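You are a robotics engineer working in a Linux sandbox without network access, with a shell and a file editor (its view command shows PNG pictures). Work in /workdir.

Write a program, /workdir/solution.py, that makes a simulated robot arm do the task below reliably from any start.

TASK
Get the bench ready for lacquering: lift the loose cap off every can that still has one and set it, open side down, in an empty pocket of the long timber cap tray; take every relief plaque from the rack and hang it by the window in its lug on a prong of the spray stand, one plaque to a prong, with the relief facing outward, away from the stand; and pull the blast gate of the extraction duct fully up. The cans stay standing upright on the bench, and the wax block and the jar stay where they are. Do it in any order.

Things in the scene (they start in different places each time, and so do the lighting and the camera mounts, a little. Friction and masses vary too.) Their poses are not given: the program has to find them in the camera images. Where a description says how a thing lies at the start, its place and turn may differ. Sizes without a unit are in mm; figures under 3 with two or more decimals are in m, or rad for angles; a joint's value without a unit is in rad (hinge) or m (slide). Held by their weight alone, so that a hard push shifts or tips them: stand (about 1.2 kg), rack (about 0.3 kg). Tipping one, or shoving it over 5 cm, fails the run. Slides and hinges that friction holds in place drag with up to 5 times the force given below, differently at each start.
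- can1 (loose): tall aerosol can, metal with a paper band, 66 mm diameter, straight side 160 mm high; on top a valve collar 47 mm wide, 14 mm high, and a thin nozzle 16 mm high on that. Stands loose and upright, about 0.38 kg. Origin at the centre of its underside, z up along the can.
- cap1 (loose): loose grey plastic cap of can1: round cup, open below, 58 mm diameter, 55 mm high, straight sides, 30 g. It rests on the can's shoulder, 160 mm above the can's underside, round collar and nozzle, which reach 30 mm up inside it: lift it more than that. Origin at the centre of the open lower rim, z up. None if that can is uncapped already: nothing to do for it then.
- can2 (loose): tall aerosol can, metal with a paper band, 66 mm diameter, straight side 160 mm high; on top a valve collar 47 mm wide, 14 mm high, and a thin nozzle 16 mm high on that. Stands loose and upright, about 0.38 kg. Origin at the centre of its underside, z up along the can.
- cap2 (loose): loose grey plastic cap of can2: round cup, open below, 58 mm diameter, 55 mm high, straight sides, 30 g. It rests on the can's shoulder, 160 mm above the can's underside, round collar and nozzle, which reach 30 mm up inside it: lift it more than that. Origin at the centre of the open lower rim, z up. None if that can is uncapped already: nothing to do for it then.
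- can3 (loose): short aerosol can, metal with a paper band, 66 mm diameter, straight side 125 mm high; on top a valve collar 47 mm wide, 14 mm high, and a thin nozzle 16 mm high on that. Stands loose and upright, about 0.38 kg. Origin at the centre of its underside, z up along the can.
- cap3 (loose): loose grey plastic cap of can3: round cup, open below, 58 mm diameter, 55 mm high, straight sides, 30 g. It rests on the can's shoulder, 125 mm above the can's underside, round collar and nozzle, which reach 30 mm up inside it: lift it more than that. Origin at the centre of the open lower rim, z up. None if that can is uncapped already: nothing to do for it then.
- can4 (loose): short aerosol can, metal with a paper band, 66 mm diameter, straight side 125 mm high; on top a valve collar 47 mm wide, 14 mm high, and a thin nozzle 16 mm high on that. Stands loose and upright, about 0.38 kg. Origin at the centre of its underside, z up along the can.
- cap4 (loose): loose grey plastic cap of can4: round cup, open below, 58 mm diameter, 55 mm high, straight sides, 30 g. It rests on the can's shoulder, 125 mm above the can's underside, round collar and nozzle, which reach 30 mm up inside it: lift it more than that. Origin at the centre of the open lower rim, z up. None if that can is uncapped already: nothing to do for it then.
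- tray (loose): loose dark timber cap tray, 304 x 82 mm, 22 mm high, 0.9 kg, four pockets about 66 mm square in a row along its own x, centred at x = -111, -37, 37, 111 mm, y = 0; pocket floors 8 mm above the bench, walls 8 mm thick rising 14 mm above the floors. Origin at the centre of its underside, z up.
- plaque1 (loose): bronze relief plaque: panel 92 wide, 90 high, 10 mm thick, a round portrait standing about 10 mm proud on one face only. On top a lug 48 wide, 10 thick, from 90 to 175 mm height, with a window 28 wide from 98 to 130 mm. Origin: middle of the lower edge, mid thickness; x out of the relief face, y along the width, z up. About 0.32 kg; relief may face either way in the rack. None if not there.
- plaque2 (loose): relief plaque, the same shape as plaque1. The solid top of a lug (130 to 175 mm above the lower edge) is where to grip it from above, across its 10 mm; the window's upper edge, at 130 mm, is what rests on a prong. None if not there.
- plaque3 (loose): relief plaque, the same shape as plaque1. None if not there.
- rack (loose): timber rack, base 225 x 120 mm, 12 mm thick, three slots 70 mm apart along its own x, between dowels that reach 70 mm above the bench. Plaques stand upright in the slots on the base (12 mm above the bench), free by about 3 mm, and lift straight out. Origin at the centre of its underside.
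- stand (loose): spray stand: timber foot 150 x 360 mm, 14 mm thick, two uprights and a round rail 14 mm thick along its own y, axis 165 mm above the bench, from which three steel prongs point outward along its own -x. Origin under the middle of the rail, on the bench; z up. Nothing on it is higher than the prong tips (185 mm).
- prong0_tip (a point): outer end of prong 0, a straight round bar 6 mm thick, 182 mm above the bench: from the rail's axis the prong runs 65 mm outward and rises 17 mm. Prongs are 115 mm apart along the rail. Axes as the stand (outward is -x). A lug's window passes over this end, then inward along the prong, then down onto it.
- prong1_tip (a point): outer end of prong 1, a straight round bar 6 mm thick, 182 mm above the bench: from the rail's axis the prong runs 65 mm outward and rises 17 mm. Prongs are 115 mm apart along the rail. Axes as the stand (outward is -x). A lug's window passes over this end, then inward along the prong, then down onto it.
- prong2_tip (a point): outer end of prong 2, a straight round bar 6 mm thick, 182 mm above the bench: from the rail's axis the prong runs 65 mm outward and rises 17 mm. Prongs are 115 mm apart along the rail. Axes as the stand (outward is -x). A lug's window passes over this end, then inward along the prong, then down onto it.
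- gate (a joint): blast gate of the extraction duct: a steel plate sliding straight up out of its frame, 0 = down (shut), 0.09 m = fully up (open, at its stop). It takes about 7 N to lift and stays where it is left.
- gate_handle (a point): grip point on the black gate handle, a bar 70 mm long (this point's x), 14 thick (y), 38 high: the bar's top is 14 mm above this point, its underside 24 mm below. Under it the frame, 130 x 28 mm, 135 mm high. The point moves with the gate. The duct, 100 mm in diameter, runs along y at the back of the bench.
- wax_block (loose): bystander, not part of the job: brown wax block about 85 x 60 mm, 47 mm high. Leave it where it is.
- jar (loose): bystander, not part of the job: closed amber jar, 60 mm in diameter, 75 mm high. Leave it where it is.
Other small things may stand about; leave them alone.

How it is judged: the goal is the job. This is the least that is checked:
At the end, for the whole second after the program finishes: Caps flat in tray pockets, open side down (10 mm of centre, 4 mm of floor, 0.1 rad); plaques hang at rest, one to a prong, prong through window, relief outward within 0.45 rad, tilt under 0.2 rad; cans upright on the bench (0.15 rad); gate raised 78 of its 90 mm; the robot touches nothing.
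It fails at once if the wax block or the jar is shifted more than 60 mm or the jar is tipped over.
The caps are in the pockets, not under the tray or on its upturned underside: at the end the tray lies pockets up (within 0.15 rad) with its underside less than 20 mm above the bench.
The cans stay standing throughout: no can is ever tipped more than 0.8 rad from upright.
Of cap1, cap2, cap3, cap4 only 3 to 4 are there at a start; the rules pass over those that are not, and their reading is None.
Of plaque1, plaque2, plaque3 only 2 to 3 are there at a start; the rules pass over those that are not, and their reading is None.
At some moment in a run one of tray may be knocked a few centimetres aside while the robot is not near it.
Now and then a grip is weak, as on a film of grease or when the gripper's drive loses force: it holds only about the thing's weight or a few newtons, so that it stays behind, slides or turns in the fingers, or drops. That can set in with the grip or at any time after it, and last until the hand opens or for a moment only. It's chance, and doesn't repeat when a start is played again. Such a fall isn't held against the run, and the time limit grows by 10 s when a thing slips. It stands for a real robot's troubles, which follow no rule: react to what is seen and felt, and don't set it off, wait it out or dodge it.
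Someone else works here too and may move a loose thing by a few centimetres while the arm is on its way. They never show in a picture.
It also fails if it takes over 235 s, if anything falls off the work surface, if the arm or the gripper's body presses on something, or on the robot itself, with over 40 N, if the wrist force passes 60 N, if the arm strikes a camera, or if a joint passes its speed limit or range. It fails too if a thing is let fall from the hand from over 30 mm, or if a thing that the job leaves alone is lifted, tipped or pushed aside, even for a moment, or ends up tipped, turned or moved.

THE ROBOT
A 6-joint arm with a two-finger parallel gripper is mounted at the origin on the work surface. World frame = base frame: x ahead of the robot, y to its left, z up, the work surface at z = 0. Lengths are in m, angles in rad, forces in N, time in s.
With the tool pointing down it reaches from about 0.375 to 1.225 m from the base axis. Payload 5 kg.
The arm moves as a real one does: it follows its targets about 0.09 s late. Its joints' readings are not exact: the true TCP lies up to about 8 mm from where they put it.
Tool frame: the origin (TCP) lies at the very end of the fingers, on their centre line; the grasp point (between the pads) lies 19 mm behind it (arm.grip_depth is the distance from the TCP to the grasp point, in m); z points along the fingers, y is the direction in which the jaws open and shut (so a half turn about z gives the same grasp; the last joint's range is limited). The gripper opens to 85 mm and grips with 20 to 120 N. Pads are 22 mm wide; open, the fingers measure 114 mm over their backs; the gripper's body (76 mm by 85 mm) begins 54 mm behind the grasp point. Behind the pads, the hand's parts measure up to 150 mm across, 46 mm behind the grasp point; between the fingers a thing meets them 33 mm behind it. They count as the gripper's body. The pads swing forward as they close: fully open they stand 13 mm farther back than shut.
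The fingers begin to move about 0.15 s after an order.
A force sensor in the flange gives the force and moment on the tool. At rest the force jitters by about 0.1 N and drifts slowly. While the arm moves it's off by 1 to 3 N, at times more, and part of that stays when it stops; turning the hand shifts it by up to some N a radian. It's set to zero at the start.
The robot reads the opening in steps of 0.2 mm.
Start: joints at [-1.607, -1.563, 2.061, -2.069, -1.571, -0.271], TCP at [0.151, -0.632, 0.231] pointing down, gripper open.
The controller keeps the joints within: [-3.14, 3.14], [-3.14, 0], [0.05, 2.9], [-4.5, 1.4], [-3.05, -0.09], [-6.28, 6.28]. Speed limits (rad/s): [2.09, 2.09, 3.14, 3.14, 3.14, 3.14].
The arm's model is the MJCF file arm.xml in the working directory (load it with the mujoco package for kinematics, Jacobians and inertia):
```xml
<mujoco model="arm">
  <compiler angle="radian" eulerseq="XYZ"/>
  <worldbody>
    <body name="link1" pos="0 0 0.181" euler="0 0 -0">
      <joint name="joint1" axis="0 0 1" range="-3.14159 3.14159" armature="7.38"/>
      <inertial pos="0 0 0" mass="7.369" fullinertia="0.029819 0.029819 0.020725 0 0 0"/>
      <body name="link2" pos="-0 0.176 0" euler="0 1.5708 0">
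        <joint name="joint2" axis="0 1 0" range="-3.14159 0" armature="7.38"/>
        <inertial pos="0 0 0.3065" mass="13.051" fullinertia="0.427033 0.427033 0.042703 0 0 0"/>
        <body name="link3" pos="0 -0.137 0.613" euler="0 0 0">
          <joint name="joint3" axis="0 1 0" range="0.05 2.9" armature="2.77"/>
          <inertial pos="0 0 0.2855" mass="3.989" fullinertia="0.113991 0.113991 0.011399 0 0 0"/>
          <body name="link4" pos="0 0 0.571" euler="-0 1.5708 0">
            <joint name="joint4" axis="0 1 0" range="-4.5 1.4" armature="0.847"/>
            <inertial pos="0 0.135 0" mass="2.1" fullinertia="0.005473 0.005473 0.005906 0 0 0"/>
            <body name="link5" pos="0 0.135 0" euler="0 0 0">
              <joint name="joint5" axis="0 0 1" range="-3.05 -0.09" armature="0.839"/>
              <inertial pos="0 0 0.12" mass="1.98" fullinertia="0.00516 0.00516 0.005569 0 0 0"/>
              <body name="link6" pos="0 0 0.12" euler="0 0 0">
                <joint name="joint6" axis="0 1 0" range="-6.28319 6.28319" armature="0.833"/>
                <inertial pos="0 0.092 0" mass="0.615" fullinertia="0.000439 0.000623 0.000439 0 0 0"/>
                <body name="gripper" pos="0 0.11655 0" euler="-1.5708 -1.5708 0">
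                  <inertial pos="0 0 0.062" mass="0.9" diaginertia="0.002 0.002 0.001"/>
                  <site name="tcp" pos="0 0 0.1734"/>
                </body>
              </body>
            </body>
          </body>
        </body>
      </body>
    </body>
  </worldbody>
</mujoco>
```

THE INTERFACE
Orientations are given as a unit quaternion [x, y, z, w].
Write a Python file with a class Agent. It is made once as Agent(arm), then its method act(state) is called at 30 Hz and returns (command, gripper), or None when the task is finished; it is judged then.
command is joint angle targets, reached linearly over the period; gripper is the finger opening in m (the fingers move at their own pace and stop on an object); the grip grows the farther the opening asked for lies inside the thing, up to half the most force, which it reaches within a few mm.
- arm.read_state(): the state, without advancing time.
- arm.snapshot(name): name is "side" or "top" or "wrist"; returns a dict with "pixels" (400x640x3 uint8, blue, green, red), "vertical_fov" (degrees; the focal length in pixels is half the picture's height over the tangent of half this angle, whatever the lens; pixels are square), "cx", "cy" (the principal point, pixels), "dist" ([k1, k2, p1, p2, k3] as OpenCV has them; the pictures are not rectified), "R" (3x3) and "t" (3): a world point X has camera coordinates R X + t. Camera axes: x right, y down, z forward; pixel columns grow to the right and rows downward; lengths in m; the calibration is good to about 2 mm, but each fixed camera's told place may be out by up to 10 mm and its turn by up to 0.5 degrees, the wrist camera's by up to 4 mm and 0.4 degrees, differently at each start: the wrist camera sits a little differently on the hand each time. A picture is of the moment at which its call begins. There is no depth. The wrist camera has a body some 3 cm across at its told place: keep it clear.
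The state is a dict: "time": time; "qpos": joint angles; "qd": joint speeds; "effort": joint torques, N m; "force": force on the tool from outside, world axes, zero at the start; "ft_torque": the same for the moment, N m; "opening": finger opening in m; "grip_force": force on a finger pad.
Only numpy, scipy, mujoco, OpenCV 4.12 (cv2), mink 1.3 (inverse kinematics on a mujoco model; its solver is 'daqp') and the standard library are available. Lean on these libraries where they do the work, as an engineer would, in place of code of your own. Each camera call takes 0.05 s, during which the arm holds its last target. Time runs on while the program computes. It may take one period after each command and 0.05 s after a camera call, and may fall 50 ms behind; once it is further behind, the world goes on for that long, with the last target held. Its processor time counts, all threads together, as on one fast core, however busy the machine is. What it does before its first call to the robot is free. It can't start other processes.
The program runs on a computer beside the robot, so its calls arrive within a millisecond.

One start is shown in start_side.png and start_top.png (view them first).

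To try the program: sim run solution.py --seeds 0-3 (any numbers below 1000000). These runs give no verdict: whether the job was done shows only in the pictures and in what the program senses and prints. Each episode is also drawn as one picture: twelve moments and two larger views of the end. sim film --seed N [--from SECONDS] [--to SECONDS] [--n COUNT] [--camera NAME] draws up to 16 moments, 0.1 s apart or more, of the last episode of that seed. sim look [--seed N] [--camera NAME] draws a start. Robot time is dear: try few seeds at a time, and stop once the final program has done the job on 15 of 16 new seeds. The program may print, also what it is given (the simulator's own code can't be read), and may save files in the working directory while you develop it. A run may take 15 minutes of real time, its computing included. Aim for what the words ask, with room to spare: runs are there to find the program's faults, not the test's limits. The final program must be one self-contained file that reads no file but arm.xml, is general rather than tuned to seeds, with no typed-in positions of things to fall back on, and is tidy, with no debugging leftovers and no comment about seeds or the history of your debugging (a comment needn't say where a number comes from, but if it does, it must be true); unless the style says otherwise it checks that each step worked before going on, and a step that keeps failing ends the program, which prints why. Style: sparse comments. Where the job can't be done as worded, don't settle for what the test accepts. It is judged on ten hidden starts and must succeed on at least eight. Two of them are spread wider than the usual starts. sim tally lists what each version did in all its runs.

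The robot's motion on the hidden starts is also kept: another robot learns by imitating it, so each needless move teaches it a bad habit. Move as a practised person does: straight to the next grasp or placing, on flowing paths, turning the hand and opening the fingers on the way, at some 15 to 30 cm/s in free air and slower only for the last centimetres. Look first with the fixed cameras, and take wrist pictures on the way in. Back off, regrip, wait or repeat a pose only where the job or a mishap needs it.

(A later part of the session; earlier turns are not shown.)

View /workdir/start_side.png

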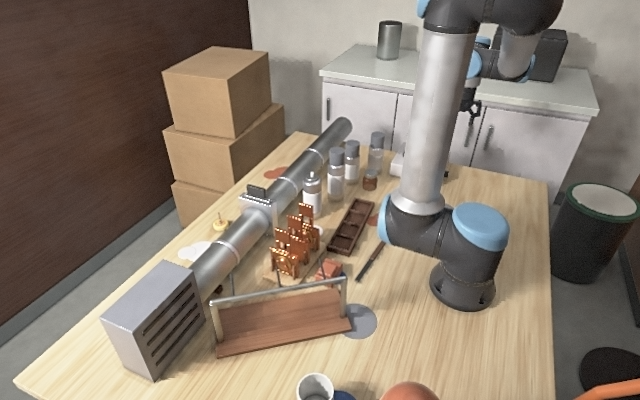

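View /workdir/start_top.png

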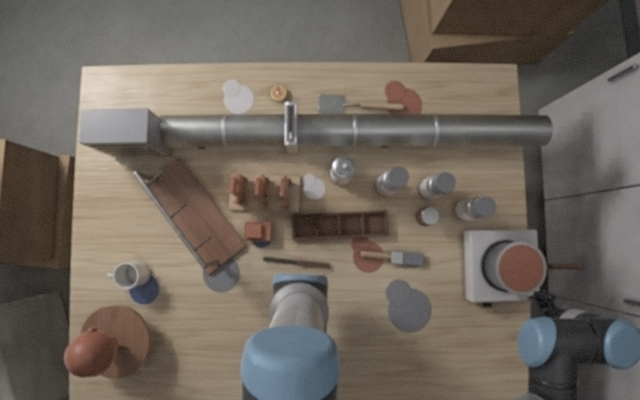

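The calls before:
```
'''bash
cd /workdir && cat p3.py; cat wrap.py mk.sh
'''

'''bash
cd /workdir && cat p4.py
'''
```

```text


# ------------------------------------------------------------------ motion

class Mover:
    """Leads a point along queued waypoints, smooths it and turns it into joint targets."""

    WINDOW = np.hanning(11)[1:-1] / np.hanning(11).sum()
    TURN_RATE = 1.7

    def __init__(self):
        self.model = mujoco.MjModel.from_xml_path(ARM_FILE)
        self.data = mujoco.MjData(self.model)
        self.configuration = mink.Configuration(self.model)
        self.task = mink.FrameTask('tcp', 'site', position_cost=1.0, orientation_cost=1.0)
        self.limits = [mink.ConfigurationLimit(self.model),
                       mink.VelocityLimit(self.model, {f'joint{i + 1}': 0.8 * v for i, v in enumerate(JOINT_SPEEDS)})]
        self.queue = deque()
        self.lead = self.trail = None

    def frames(self, qpos):
        """The tool's and the upper arm's frames."""
        self.data.qpos[:] = qpos
        mujoco.mj_kinematics(self.model, self.data)
        frames = []
        for part in (self.data.site('tcp'), self.data.body('link2')):
            frames.append(frame(part.xpos))
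            frames[-1][:3, :3] = part.xmat.reshape(3, 3)
        return frames

    def start(self, qpos):
        self.configuration.update(qpos)
        tool = self.frames(qpos)[0]
        self.halt(np.r_[tool[:3, 3], heading(tool), 0.0])

    def halt(self, pose):
        self.queue.clear()
        self.lead = pose.copy()
        self.trail = deque([self.lead] * len(self.WINDOW), len(self.WINDOW))

    def give(self, shift):
        """Move the whole of the planned motion sideways."""
        shift = np.r_[shift, 0, 0, 0]
        self.lead = self.lead + shift
        self.trail = deque([pose + shift for pose in self.trail], len(self.WINDOW))
        self.queue = deque((pose + shift, speed) for pose, speed in self.queue)

    def add(self, pose, speed):
        self.queue.append((np.array(pose, float), speed))

    @property
    def target(self):
        return self.WINDOW @ np.array(self.trail)

    @property
    def resting(self):
        return not self.queue and np.abs(self.target - self.lead).max() < 1e-4

    def step(self):
        time = DT
        while self.queue and time > 0:
            pose, speed = self.queue[0]
            gap = pose - self.lead
            needed = max(np.linalg.norm(gap[:3]) / speed, abs(gap[3]) / self.TURN_RATE, abs(gap[4]) / 0.8)
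            self.lead = self.queue.popleft()[0] if needed <= time else self.lead + gap * time / needed
            time -= needed
        self.trail.append(self.lead)
        self.task.set_target(mink.SE3.from_matrix(tool_frame(self.target)))
        velocity = mink.solve_ik(self.configuration, [self.task], DT, 'daqp', damping=1e-8, limits=self.limits)
        self.configuration.integrate_inplace(velocity, DT)
        return self.configuration.q


def hand_columns(opening):
    """The hand as upright columns: tool x, y and z of each one's foot, and its radius."""
    w = opening / 2
    side = [(0, w + 0.004, 0, 0.011), (0, w + 0.008, -0.025, 0.012), (0, w + 0.019, -0.052, 0.014),
            (0, 0.057, -0.085, 0.014), (0, 0.022, -0.052, 0.021)]
    return np.array(side + [(x, -y, z, r) for x, y, z, r in side] +
                    [(0, 0, -0.073, 0.044), (0.074, 0.014, -0.122, 0.024), (0, 0, -0.17, 0.05)])


def gaps(poses, columns, obstacles):
    """Per pose, column and obstacle: the sideways gap, and the rise that would clear the top.

    An obstacle is an upright wall with round ends: (x0, y0, x1, y1, radius, top).
    """
    turn = Rotation.from_euler('ZYX', np.c_[poses[:, 3:], np.full(len(poses), np.pi)]).as_matrix()
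    feet = np.einsum('pij,cj->pci', turn, columns[:, :3]) + poses[:, None, :3]
    offset, run = feet[:, :, None, :2] - obstacles[:, :2], obstacles[:, 2:4] - obstacles[:, :2]
    t = np.clip((offset * run).sum(-1) / ((run * run).sum(-1) + 1e-12), 0, 1)
    sideways = np.linalg.norm(offset - t[..., None] * run, axis=-1) - obstacles[:, 4] - columns[:, 3, None]
    return sideways, obstacles[:, 5] - feet[:, :, None, 2]


def clearance(poses, columns, obstacles):
    sideways, rise = gaps(poses, columns, obstacles)
    return np.where(rise > -0.008, sideways, 1.0).min((1, 2))


def arch(start, end, columns, obstacles, leave, arrive, margin=0.016):
    """The shortest rounded path over the obstacles, rising and falling by at least leave and arrive."""
    def between(s):
        poses = start + s[:, None] * (end - start)
        u = np.clip(s / 0.9, 0, 1)[:, None]
        poses[:, 3:] = start[3:] + (0.5 * u + 0.5 * u * u * (3 - 2 * u)) * (end - start)[3:]
        return poses

    s = (1 - np.cos(np.linspace(0, np.pi, 41))) / 2
    line = between(s)
    sideways, rise = gaps(line, columns, obstacles)
    wanted = np.full(sideways.shape[1:], margin)
    for i in (0, -1):
        wanted = np.where(rise[i] > -margin, np.minimum(wanted, 0.8 * sideways[i] - 0.002), wanted)
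    floor = line[:, 2] + np.where(sideways < wanted, rise + margin, -1).max((1, 2))
    floor[[0, -1]] = -1

    run = np.linalg.norm((end - start)[:2]) + 1e-6
    lifts = np.r_[np.arange(0, 0.1, 0.02), np.arange(0.1, 0.36, 0.03)]
    a, b, radius = grid(leave + lifts, arrive + lifts, (0.02, 0.05, 0.15)).T[..., None]
    z0, z1, f = start[2] + a, end[2] + b, np.minimum(0.5, radius / run)
    u, v = np.sqrt(np.minimum(s / f, 1)), np.sqrt(np.minimum((1 - s) / f, 1))
    z = z0 + (z1 - z0) * s - np.minimum(a, radius) * (1 - u) ** 2 - np.minimum(b, radius) * (1 - v) ** 2
    length = np.hypot(np.diff(z), run * np.diff(s)).sum(1) + z[:, 0] - start[2] + z[:, -1] - end[2]
    line[:, 2] = z[(length + 100 * np.maximum(floor - z, 0).max(1)).argmin()]
    return np.vstack([line, end])


def lifted(pose, height):
    return pose + np.r_[0, 0, height, 0, 0]


def from_above(pose, depth):
    """Where to slow down, where to wait if still unsure, and the pose itself."""
    return lifted(pose, depth + 0.04), lifted(pose, depth + 0.005), pose



# ---- dev wrapper
import pickle as _pk, time as _tm, hashlib as _h, traceback as _tb
_Base=Agent
class _Arm:
    def __init__(s,arm,ag): s.a=arm;s.ag=ag
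    def read_state(s): return s.a.read_state()
    def snapshot(s,n):
        st=s.a.read_state();c=s.a.snapshot(n);ag=s.ag
        if ag.f is None:
            k=_h.md5(c['R'].tobytes()).hexdigest()[:4];ag.f=open(f'data/r_{k}.pkl','wb');_print('log',k)
        ag.ids[id(c['pixels'])]=len(ag.keep);ag.keep.append(c['pixels']);ag.put('shot',dict(name=n,st=st,shot=c));return c
_print=print
_ag=[None]
def print(*a): _print('%6.2f'%_ag[0].state['time'],*a,flush=True)
_refine=Scene.refine
def _ref(sc,group,view,*a,**k):
    p0=group[0].pose;q=_refine(sc,group,view,*a,**k);ag=_ag[0]
    i=sc.things.index(group[0]);nm=[n for n,v in globals().items() if v is group[0].shape][0]
    ag.put('fit',dict(shot=ag.ids[id(view.pixels)],nm=nm,i=i,g=[sc.things.index(t) for t in group],q=q,p0=p0,poses=[t.pose for t in sc.things],ext=view.extrinsic,bench=view.bench,tool=getattr(view,'tool',None),held=group[0] is ag.load))
    return q
Scene.refine=_ref
class Agent(_Base):
    def __init__(s,arm):
        _ag[0]=s;s.f=None;s.ids={};s.keep=[]
        super().__init__(_Arm(arm,s))
    def put(s,k,v):
        if s.f: _pk.dump((k,v),s.f);s.f.flush()
    def act(s,st):
        t=_tm.process_time()
        try: r=super().act(st)
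        except Exception: _print(_tb.format_exc()); r=None
        names=[];g=s.job
        while g is not None and hasattr(g,'gi_code'): names.append(g.gi_code.co_name);g=g.gi_yieldfrom
        s.put('tick',dict(st=st,q=None if r is None else r[0],grip=s.grip,cpu=_tm.process_time()-t,target=s.mover.target,nq=len(s.mover.queue),where=names))
        if r is None: _print('relief',[round(float(v),2) for v in s.relief.values()])
        return r
cd /workdir; cat p1.py p2.py p3.py p4.py > solution.py; cat solution.py wrap.py > trial.py
```

```text
# --------------------------------------------------------------------- job

class Mishap(Exception):
    pass


class Agent:
    """The job is a generator that yields once a control period; the mover runs beside it."""

    def __init__(self, arm):
        self.arm = arm
        self.scene, self.mover = Scene(), Mover()
        self.grip = 0.085
        self.forces = deque(maxlen=10)
        self.load = self.held = self.load_width = self.load_force = None
        self.free_force = None  # while set, the hand gives way sideways
        self.rise = 0.0  # height to reach before moving sideways
        self.level = 0.0  # where the arm's readings put the bench
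        self.checked = set()
        self.pockets, self.prongs = {}, {}
        self.relief = {plaque: 0.0 for plaque in self.scene.plaques}
        self.job = self.run()

    def act(self, state):
        self.sense(state)
        self.forces.append(np.array(state['force']))
        try:
            next(self.job)
        except StopIteration:
            return None
        except Failure as failure:
            print(f'Stopped: {failure}')
            return None
        if self.load:
            self.regulate_grip()
        if self.free_force is not None:
            self.mover.give(1e-5 * np.clip(self.forces[-1] - self.free_force, -30, 30)[:2])
        return self.mover.step(), self.grip

    def sense(self, state):
        self.state = state
        self.tool, self.upper_arm = self.mover.frames(state['qpos'])

    def run(self):
        scene = self.scene
        self.mover.start(self.state['qpos'])
        top, side, self.lens = (View(self.arm.snapshot(name)) for name in ('top', 'side', 'wrist'))
        correction, quality = wrist_correction(self.lens, self.tool, self.state['opening'])
        self.mount = self.lens.extrinsic @ self.tool @ (correction if quality > 0.3 else frame())
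        scene.upper_arm.pose = self.upper_arm
        Survey(scene, top, side).everything()
        scene.upper_arm.pose = None
        self.side_tone = side.bench
        yield from self.uncap_cans()
        yield from self.hang_plaques()
        yield from self.persist('open the gate', self.open_gate)
        print('Done')

    def persist(self, what, step, *arguments):
        for _ in range(4):
            try:
                return (yield from step(*arguments))
            except Mishap as mishap:
                reason, self.free_force = mishap, None
                print(f'Trying to {what}: {reason}')
        raise Failure(f'could not {what}: {reason}')

    # -- moving and feeling

    def regulate_grip(self):
        force, opening = self.state['grip_force'], self.state['opening']
        if force < 5:
            self.grip = self.load_width - 0.005
        else:
            self.grip = max(self.grip, opening - 0.0013) + 2e-6 * (force - self.load_force)

    def until(self, condition):
        while not condition():
            yield
            if self.load and self.state['opening'] < self.load_width - 0.003:
                self.mover.queue.clear()
                self.load.pose, self.load = self.tool @ self.held, None
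                raise Mishap('it slipped from the fingers')

    def pause(self, seconds):
        end = self.state['time'] + seconds
        yield from self.until(lambda: self.state['time'] >= end)

    def distance(self, pose):
        return np.linalg.norm(self.tool[:3, 3] - pose[:3])

    def stop(self, back):
        self.mover.halt(np.r_[self.tool[:3, 3] + back * UP, self.mover.target[3:]])

    def feel(self, limit):
        """Finish the queued motion, unless something pushes the hand up; returns whether it did."""
        base = np.mean(self.forces, 0)[2]
        yield from self.until(lambda: self.forces[-1][2] > base + limit or self.mover.resting)
        touched = self.forces[-1][2] > base + limit
        if touched:
            self.stop(0.0003)
        return touched

    def obstacles(self, *ignored):
        scene, rows = self.scene, []

        def wall(pose, a, b, radius, top):
            rows.append([*apply(pose, [a, b])[:, :2].ravel(), radius, top])

        origin = np.zeros(3)
        for can in scene.cans:
            if can not in ignored:
                wall(can.pose, origin, origin, 0.033, can.position[2])
                wall(can.pose, origin, origin, 0.024, can.position[2] + 0.014)
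                wall(can.pose, origin, origin, 0.007, can.position[2] + 0.030)
                if can not in self.checked:
                    wall(can.pose, origin, origin, 0.042, max(CAN_HEIGHTS) + CAP_HEIGHT)
        for thing in scene.caps + scene.plaques:
            if thing.pose is not None and thing is not self.load and thing not in ignored:
                if thing.shape is CAP:
                    wall(thing.pose, origin, origin, 0.029, thing.position[2] + CAP_HEIGHT)
                else:
                    wall(thing.pose, (0, -0.036, 0), (0, 0.036, 0), 0.013, thing.position[2] + 0.09)
                    wall(thing.pose, (0, -0.02, 0), (0, 0.02, 0), 0.006, thing.position[2] + PLAQUE_HEIGHT)
        if scene.jar.pose is not None:
            wall(scene.jar.pose, origin, origin, 0.033, 0.075)
        wall(scene.duct.pose, (0, -0.8, 0), (0, 0.8, 0), 0.05, 0.115)
        wall(scene.frame.pose, (-0.055, 0, 0), (0.055, 0, 0), 0.02, 0.135)
        wall(scene.handle.pose, (-0.03, 0, 0), (0.03, 0, 0), 0.008, scene.handle.position[2])
        wall(scene.rail.pose, (0, -0.17, 0), (0, 0.17, 0), 0.008, 0.174)
        for y in PRONGS:
            wall(scene.rail.pose, (0, y, 0), (-0.065, y, 0), 0.003, 0.187)
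        return np.array(rows)

    def columns(self):
        columns = hand_columns(max(self.grip, self.state['opening']))
        if self.load is None:
            return columns
        if self.load.shape is CAP:
            feet, radius = [(0, 0, 0)], 0.029
        else:
            feet, radius = grid([0], span(0.036, 0.018), [0]), 0.013
        return np.vstack([columns, np.c_[apply(self.held, feet), np.full(len(feet), radius)]])

    def travel(self, end, arrive):
        """Head for a pose over everything in the way, first rising clear of where the hand is."""
        mover = self.mover
        mover.queue.clear()
        climb = max(0, self.rise - mover.lead[2])
        start = lifted(mover.lead, climb)
        mover.add(start, LIFT_SPEED)
        for pose in arch(start, end, self.columns(), self.obstacles(), min(climb, 0.02), arrive):
            mover.add(pose, min(FREE_SPEED, 0.13 + 2.5 * np.linalg.norm((pose - end)[:3])))

    def approach(self, name, goal, landmarks, look, on_leaving):
        """Travel to the first of the goal's poses and go on slowly to the second, looking twice on the way.

        Returns the goal's poses as last seen, or None if the goal has turned out to need no visit.
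        """
        mover = self.mover

        def head_in():
            poses = goal()
            if poses is not None:
                outer, inner = poses[:2]
                self.travel(outer, 0.02 if (outer - inner)[2] > np.linalg.norm((outer - inner)[:2]) else 0)
                mover.add(inner, NEAR_SPEED)
            return poses

        def in_view():
            return (self.distance(poses[0]) < 0.15 and
                    self.scene.visible(self.aim(self.lens), landmarks()).mean() > 0.8)

        poses = head_in()
        yield from on_leaving(head_in)
        yield from self.until(lambda: self.tool[2, 3] > self.rise - 0.003 or not mover.queue)
        self.rise = 0.0
        poses = poses if goal() is not None else None
        yield from self.until(lambda: poses is None or len(mover.queue) < 6 or in_view())
        if poses is not None and len(mover.queue) >= 6 and (yield from look()):
            poses = head_in()
        for _ in range(4):
            if poses is None:
                return None
            yield from self.until(lambda: len(mover.queue) <= 1)
            yield from self.pause(0.12)
            if (yield from look()):
                fresh = goal()
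                if fresh is not None and np.abs((fresh[0] - poses[0]) * (1, 1, 0.5, 0.03, 0.05)).max() < 0.008:
                    mover.queue.clear()
                    mover.add(fresh[1], NEAR_SPEED)
                    return fresh
            poses = head_in()
            yield from self.until(lambda: poses is None or self.distance(poses[0]) < 0.03 or not mover.queue)
        raise Mishap(f'the {name} is not where it was seen')

    def nearest_turn(self, yaw, period):
        """The equivalent of a heading that needs the least turning within the last joint's range."""
        now = self.mover.lead[3]
        options = now + wrap(yaw - now, period) + period * np.arange(-1, 2)
        return min(options, key=lambda o: abs(o - now) + 10 * (abs(o) > 5.0))

    def freest(self, pose, opening, obstacles, *turns):
        """The pose turned about the vertical for room around the hand, and what that choice costs."""
        poses = pose + np.outer(span(np.pi / 2, np.pi / 24), (0, 0, 0, 1, 0))
        room = clearance(poses, hand_columns(opening), obstacles)
        cost = 150 * np.maximum(0.012 - room, 0) + 15 * np.maximum(0.025 - room, 0)
        cost += np.mean([np.abs(poses[:, 3] - yaw) for yaw in (pose[3], *turns)], 0) / 2
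        return poses[cost.argmin()], cost.min()

    def take(self, thing, pose, width):
        """Go down to the grasp and close; a thing that cannot shift is closed on gently, giving way to it."""
        fixed = thing.shape is HANDLE
        self.mover.add(pose, NEAR_SPEED)
        if (yield from self.feel(10)):
            self.rise = self.mover.lead[2] + 0.04
            raise Mishap('a finger met something on the way down')
        if fixed:
            self.free_force = np.mean(self.forces, 0)
            self.grip = width + 0.008
            while self.grip > width - 0.002:
                self.grip -= 0.001
                yield
        self.grip = width - 0.0025
        end = self.state['time'] + 0.8
        yield from self.until(lambda: self.state['time'] > end or
                              (self.state['grip_force'] > 10 and self.state['opening'] < width + 0.001))
        yield
        if abs(self.state['opening'] - width + 0.0003) > 0.0018:
            yield from self.release(width + 0.022)
            self.rise = self.mover.lead[2] + 0.05
            raise Mishap('the fingers did not close on it')
        self.load, self.load_width = thing, self.state['opening']
        self.load_force = FIRM_GRIP if fixed else LIGHT_GRIP
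        self.held = np.linalg.inv(self.tool) @ thing.pose
        self.held[1, 3] = 0
        view = self.look()
        if self.scene.refine([thing], view, self.play(0.003, 0.005)) > 0.3:
            self.held = np.linalg.inv(view.tool) @ thing.pose
        thing.pose = view.tool @ self.held

    def release(self, opening):
        if self.load:
            self.load.pose = self.tool @ self.held
        self.load, self.grip = None, min(opening, 0.085)
        end, enough = self.state['time'] + 1.0, self.state['opening'] + 0.002
        yield from self.until(lambda: self.state['opening'] > enough or self.state['time'] > end)

    # -- looking

    def aim(self, view):
        view.tool = self.tool
        view.extrinsic = self.mount @ np.linalg.inv(self.tool)
        self.scene.place_hand(self.tool, self.state['opening'])
        if self.load:
            self.load.pose = self.tool @ self.held
        return view

    def look(self):
        self.sense(self.arm.read_state())
        return self.aim(View(self.arm.snapshot('wrist'), self.lens.bench))

    def locate(self, group, view, slack, offsets, sure=0.55, enough=0.35):
        """Fit a group where it is expected or, failing that, within the offsets."""
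        scene, start = self.scene, group[0].pose
        options = [(scene.refine(group, view, slack), group[0].pose)]
        yield
        if options[0][0] < sure:
            scene.move(group, start)
            view.edge_map(2.5)
            yield
            scene.search(group, [view], offsets, 2.5)
            yield
            turns = span(0.02, 0.02) if slack[5] else [0]
            scene.search(group, [view], grid(span(0.004, 0.001), span(0.004, 0.001), span(0.003, 0.003), turns), 1.0)
            yield
            options.append((scene.refine(group, view, slack, (3, 2, 2)), group[0].pose))
        quality, pose = max(options, key=lambda option: option[0])
        scene.move(group, pose if quality >= enough else start)
        return quality >= enough

    def in_sight(self, view, points, share=0.8):
        return self.scene.visible(view, points).mean() > share

    def can_top(self, index):
        height = 0.032 if self.scene.caps[index].pose is None else CAP_HEIGHT
        return circle(0.028, 10) + self.scene.cans[index].position + height * UP

    def locate_can(self, view, index):
        """Find a can and tell its height and whether it wears a cap."""
        scene = self.scene
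        can, cap = scene.cans[index], scene.caps[index]
        before = can.pose, cap.pose

        def group():
            return [can] if cap.pose is None else [can, cap]

        def fits(quality):
            if scene.refine(group(), view, ROUND) < quality:
                return False
            lid = apply(can.pose, CAP.patches['plain'])
            lid = lid[scene.visible(view, lid)]
            return len(lid) > 14 and (view.sample(view.colour('plain'), view.project(lid)[None]).mean() > 0.72) == (
                cap.pose is not None)

        found = fits(0.45)
        yield
        if not found:
            options = []
            for height, capped in itertools.product(CAN_HEIGHTS, (True, False)):
                can.pose = frame((*before[0][:2, 3], height + 0.002))
                cap.pose = can.pose if capped else None
                yield
                score = scene.search(group(), [view], grid(span(0.048, 0.004), span(0.048, 0.004), [0], [0]), 2.5)
                if all(np.linalg.norm((can.position - c.position)[:2]) > 0.05 for c in scene.cans if c is not can):
                    options.append((score, (can.pose, cap.pose)))
            yield
            if options:
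                can.pose, cap.pose = best_of(options)
                found = fits(0.35)
        if found:
            self.checked.add(can)
        else:
            can.pose, cap.pose = before
        return found

    def locate_tray(self, view):
        offsets = grid(span(0.045, 0.005), span(0.045, 0.005), [0], span(0.15, 0.05))
        return (yield from self.locate([self.scene.tray, *self.pockets], view, FLAT, offsets, enough=0.4))

    def glance(self, view):
        """Use a picture taken for something else to check the cans in it."""
        for index, can in enumerate(self.scene.cans):
            if can not in self.checked and self.in_sight(view, self.can_top(index)):
                yield from self.locate_can(view, index)

    def play(self, slide, turn):
        """The freedoms that the load has between the fingers."""
        if self.load.shape is PLAQUE:
            return 0.001, slide, slide, turn, 0.005, 0
        return slide, 0.001, slide, 0, turn, 0

    def check_load(self, view):
        """Measure how the load sits in the fingers; returns how far it has slid down."""
        scene, load = self.scene, self.load
        expected = view.tool @ self.held
        load.pose = expected
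        unmoved = scene.refine([load], view, self.play(0.001, 0.005), (3, 2, 2))
        yield
        if unmoved > 0.45:
            return 0.0
        load.pose = expected
        across = [span(0.012, 0.002), [0]][::-1 if load.shape is PLAQUE else 1]
        offsets = grid(*across, np.arange(-0.034, 0.012, 0.002), [0])
        if not (yield from self.locate([load], view, self.play(0.005, 0.1), offsets, 1, max(0.35, unmoved + 0.15))):
            return 0.0
        self.held = np.linalg.inv(view.tool) @ load.pose
        return expected[2, 3] - load.position[2]

    def lifting(self, head_in):
        """While the load comes up: see that it does so with the hand."""
        yield from self.until(lambda: self.tool[2, 3] > self.rise - 0.036 or not self.mover.queue)
        if self.rise:
            slid = yield from self.check_load(self.look())
            if slid > 0.003:
                self.rise += slid
                head_in()

    def leaving(self, opening):
        def on_leaving(_):
            """Once clear: set the fingers for the next grasp, and see that the last thing stayed put."""
            yield from self.until(lambda: self.tool[2, 3] > self.rise - 0.003 or not self.mover.queue)
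            self.grip = opening
            for thing in [*self.pockets, *self.prongs]:
                if thing not in self.checked:
                    if (yield from self.in_pocket(thing) if thing.shape is CAP else self.on_stand(thing)):
                        self.checked.add(thing)
                    else:
                        print('UNVERIFIED')
                        self.checked.add(thing)
        return on_leaving

    # -- caps

    def uncap_cans(self):
        scene = self.scene
        while True:
            waiting = [i for i, (can, cap) in enumerate(zip(scene.cans, scene.caps))
                       if cap not in self.pockets and (cap.pose is not None or can not in self.checked)]
            if not waiting:
                return
            index = max(waiting, key=lambda i: (scene.caps[i].pose is not None,
                                                np.linalg.norm(scene.cans[i].position - scene.rail.position)))
            yield from self.persist('move a cap to the tray', self.uncap, index)

    def uncap(self, index):
        if self.load is None:
            yield from self.pick_cap(index)
        if self.load:
            yield from self.place_cap(self.load)

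    def pick_cap(self, index):
        scene = self.scene
        can, cap = scene.cans[index], scene.caps[index]
        yaw = self.mover.lead[3]
        placing = self.choose_pocket(cap, can.position)[1][3]

        def goal():
            if can in self.checked and cap.pose is None:
                return None
            height = can.position[2] if can in self.checked else max(CAN_HEIGHTS)
            pose = np.r_[can.position[:2], height + CAP_HEIGHT - CAP_DEPTH, yaw, 0]
            return from_above(self.freest(pose, CAP_OPENING, self.obstacles(can, cap), placing)[0], CAP_DEPTH)

        def look():
            view = self.look()
            found = yield from self.locate_can(view, index)
            if len(self.mover.queue) > 5:
                yield from self.glance(view)
            else:
                spare.append(view)
            return found

        spare = []
        poses = yield from self.approach('can', goal, lambda: self.can_top(index), look, self.leaving(CAP_OPENING))
        if poses is None:
            return
        pose = poses[-1]
        cap.pose = frame(cap.position, pose[3])
        yield from self.take(cap, pose, 0.058)
        self.level = cap.position[2] - min(CAN_HEIGHTS, key=lambda h: abs(h - can.position[2]))
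        self.rise = pose[2] + 0.042

    def pocket_floor(self, pocket):
        return np.r_[apply(self.scene.tray.pose, (pocket, 0, 0))[:2], self.level + POCKET_FLOOR]

    def over_pocket(self, pocket, yaw, obstacles):
        pose = np.r_[self.pocket_floor(pocket) + (CAP_HEIGHT - CAP_DEPTH) * UP, yaw, 0]
        return self.freest(pose, CAP_RELEASE, obstacles)

    def choose_pocket(self, cap, source):
        free = [x for x in POCKETS if x not in self.pockets.values()]
        obstacles = self.obstacles(cap)
        options = [self.over_pocket(x, self.mover.lead[3], obstacles) for x in free]
        sources = [source] + [c.position for c in self.scene.caps
                              if c is not cap and c.pose is not None and c not in self.pockets]
        costs = [[cost + 20 * np.sum((pose[:2] - s[:2]) ** 2) for pose, cost in options] for s in sources[:len(free)]]
        best = linear_sum_assignment(costs)[1][0]
        return free[best], options[best][0]

    def place_cap(self, cap):
        pocket, first = self.choose_pocket(cap, self.tool[:3, 3])

        def goal():
            pose = self.over_pocket(pocket, first[3], self.obstacles())[0]
            pose[:3] += self.pocket_floor(pocket) - (tool_frame(pose) @ self.held)[:3, 3]
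            return from_above(pose, 0.017)

        def look():
            view = self.look()
            yield from self.check_load(view)
            found = yield from self.locate_tray(view)
            if len(self.mover.queue) > 5:
                yield from self.glance(view)
            return found

        def rim():
            return apply(self.scene.tray.pose, grid(span(0.05, 0.025) + 0.6 * pocket, (-0.041, 0.041), [0.022]))

        pose = (yield from self.approach('tray', goal, rim, look, self.lifting))[-1]
        self.mover.add(lifted(pose, 0.0015), 0.06)
        self.mover.add(lifted(pose, -0.003), CREEP_SPEED)
        touched = yield from self.feel(5)
        if touched and self.tool[2, 3] > pose[2] + 0.007:
            self.rise = self.tool[2, 3] + 0.02
            raise Mishap('the cap met the wall of its pocket')
        yield from self.release(CAP_RELEASE)
        cap.pose = frame(cap.position)
        self.pockets[cap] = pocket
        self.rise = cap.position[2] + CAP_HEIGHT + 0.012

    def in_pocket(self, cap):
        view = self.look()
        found = yield from self.locate([cap], view, ROUND, grid(span(0.008, 0.002), span(0.008, 0.002), [0], [0]), 0.4)
        return found and np.abs(cap.position - self.pocket_floor(self.pockets[cap])).max() < 0.008

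    # -- plaques

    def racked(self):
        return [p for p in self.scene.plaques if p.pose is not None and p not in self.prongs]

    def hang_plaques(self):
        while self.racked():
            plaque = min(self.racked(), key=lambda p: np.linalg.norm(p.position - self.scene.rail.position))
            yield from self.persist('hang a plaque', self.hang, plaque)

    def hang(self, plaque):
        if self.load is None:
            yield from self.pick_plaque(plaque)
        yield from self.place_plaque(plaque)

    def read_relief(self, view, plaque):
        """The portrait has a gilt ring: a face with gilt is the relief's, a face without is the back."""
        eye = apply(np.linalg.inv(plaque.pose), view.eye)
        side, slant = np.sign(eye[0]), abs(unit(eye - 0.045 * UP)[0])
        ring = np.vstack([circle(r, 24) for r in (0.021, 0.025, 0.029)])[:, [2, 0, 1]] + (0.007 * side, 0, 0.046)
        ring = apply(plaque.pose, ring)
        ring = ring[self.scene.visible(view, ring)]
        if len(ring) > 20 and slant > 0.1:
            red, yellow = (view.sample(tone, view.project(ring)[None])[0] for tone in view.tones[:2])
            gilt = np.mean((yellow > red) & (yellow > 0.3))
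            self.relief[plaque] += side * np.clip(8 * gilt - 1, -1, 2) * min(slant, 0.3) * len(ring) / 72
            print('gilt', self.scene.plaques.index(plaque), int(side), round(slant, 2), len(ring), round(gilt, 2))

    def pick_plaque(self, plaque):
        def lug_top(each=plaque):
            return apply(each.pose, grid((-0.005, 0.005), span(0.024, 0.012), [PLAQUE_HEIGHT]))

        def goal():
            grasp = apply(plaque.pose, (0, 0, PLAQUE_HEIGHT - LUG_DEPTH))
            return from_above(np.r_[grasp, self.nearest_turn(heading(plaque.pose) + np.pi / 2, np.pi), 0], LUG_DEPTH)

        def look():
            view = self.look()
            offsets = grid(span(0.032, 0.004), span(0.04, 0.004), [0], span(0.16, 0.08))
            others = [p for p in self.racked() if p is not plaque and len(self.mover.queue) > 5]
            seen = []
            for each in [plaque] + others:
                if self.in_sight(view, lug_top(each), 0.5) and (yield from self.locate([each], view, FLAT, offsets)):
                    seen.append(each)
            for each in seen:
                self.read_relief(view, each)
            return plaque in seen

        pose = (yield from self.approach('plaque', goal, lug_top, look, self.leaving(LUG_OPENING)))[-1]
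        if self.relief[plaque] < 0:
            plaque.pose = plaque.pose @ frame(yaw=np.pi)
            self.relief[plaque] *= -1
        yield from self.take(plaque, pose, 0.010)
        self.level = plaque.position[2] - RACK_FLOOR
        self.rise = pose[2] + 0.068

    def place_plaque(self, plaque):
        scene = self.scene
        free = [y for y in PRONGS if y not in self.prongs.values()]
        prong = min(free, key=lambda y: np.linalg.norm(apply(scene.rail.pose, (-0.065, y, 0.18)) - self.tool[:3, 3]))

        def on_prong(out, play):
            """Tool pose with the plaque this far out from the rail and this much play over the prong."""
            edge = apply(scene.rail.pose, (-out, prong, 0))
            edge[2] = self.level + 0.168 + (out + 0.005) * 17 / 65 + play
            yaw = heading(scene.rail.pose) + np.pi + np.sign(heading(self.held)) * np.pi / 2
            pose = np.r_[0, 0, 0, self.nearest_turn(yaw, 2 * np.pi), 0]
            pose[:3] = edge - apply(tool_frame(pose) @ self.held, (0, 0, 0.130))
            return pose

        def bar():
            return apply(scene.rail.pose, along(np.array([-0.01, prong, 0.171]), np.array([-0.065, prong, 0.185]), 0.006)[0])

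        def look():
            view = self.look()
            yield from self.check_load(view)
            offsets = grid(span(0.04, 0.004), span(0.04, 0.004), [0], span(0.08, 0.04))
            found = yield from self.locate([scene.rail], view, FLAT, offsets, 0.7, 0.4)
            scene.foot.pose = scene.rail.pose
            return found

        yield from self.approach('stand', lambda: (on_prong(0.112, 0.013), on_prong(0.082, 0.013)), bar, look,
                                 self.lifting)
        self.mover.add(on_prong(0.022, 0.012), NEAR_SPEED)
        self.mover.add(on_prong(0.016, 0.002), 0.04)
        self.mover.add(on_prong(0.016, -0.006), CREEP_SPEED)
        yield from self.until(lambda: len(self.mover.queue) <= 1)
        yield from self.feel(3.5)
        yield from self.release(0.028)
        self.prongs[plaque] = prong
        self.rise = self.mover.lead[2] + LUG_DEPTH + 0.012

    def on_stand(self, plaque):
        view = View(self.arm.snapshot('side'), self.side_tone)
        yield
        return True

    # -- gate

    def locate_handle(self, view):
        scene = self.scene
        if not (yield from self.locate([scene.frame], view, (0.01, 0.01, 0.003, 0, 0, 0.02),
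                                       grid(span(0.02, 0.002), span(0.02, 0.002), [0.003], [0]))):
            return False
        scene.handle.pose = scene.frame.pose @ frame((scene.handle.position[2] - scene.frame.position[2]) * UP)
        heights = np.arange(HANDLE_SHUT - 0.006, HANDLE_OPEN + 0.008, 0.002) - scene.handle.position[2]
        return (yield from self.locate([scene.handle], view, (0.001, 0.002, 0.005, 0, 0, 0),
                                       grid([0], span(0.002, 0.002), heights, [0]), enough=0.3))

    def open_gate(self):
        scene, mover = self.scene, self.mover
        handle = scene.handle

        def goal():
            pose = np.r_[handle.position - HANDLE_DEPTH * UP, self.nearest_turn(heading(handle.pose), np.pi), 0]
            return from_above(pose, HANDLE_DEPTH)

        def top():
            return apply(handle.pose, grid(span(0.035, 0.01), (-0.007, 0.007), [0]))

        poses = yield from self.approach('gate', goal, top, lambda: self.locate_handle(self.look()), self.leaving(0.03))
        yield from self.take(handle, poses[-1], 0.014)
        travel = HANDLE_OPEN + scene.frame.position[2] - handle.position[2]
        end = lifted(mover.lead, travel)
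        pulls = []

        def stopped(margin):
            pulls.append(self.free_force[2] - self.forces[-1][2])
            return mover.resting or pulls[-1] > 48 or (len(pulls) > 20 and pulls[-1] > np.median(pulls[10:]) + margin)

        mover.add(lifted(end, -min(travel, 0.012)), 0.09)
        mover.add(lifted(end, -min(travel, 0.005)), 0.025)
        yield from self.until(lambda: stopped(8) or not mover.queue)
        if not mover.queue:
            drag = np.median(pulls[len(pulls) // 2:])
            mover.add(lifted(mover.lead, 0.025), np.interp(drag, (15, 35), (0.009, 0.004)))
            yield from self.until(lambda: stopped(5))
        self.stop(-0.0005)
        self.free_force = None
        yield from self.release(0.03)
        mover.add(lifted(mover.lead, HANDLE_DEPTH + 0.025), LIFT_SPEED)
        yield from self.until(lambda: mover.resting)
        found = yield from self.locate_handle(self.look())
        print('gate', found, handle.position[2] - scene.frame.position[2])
```

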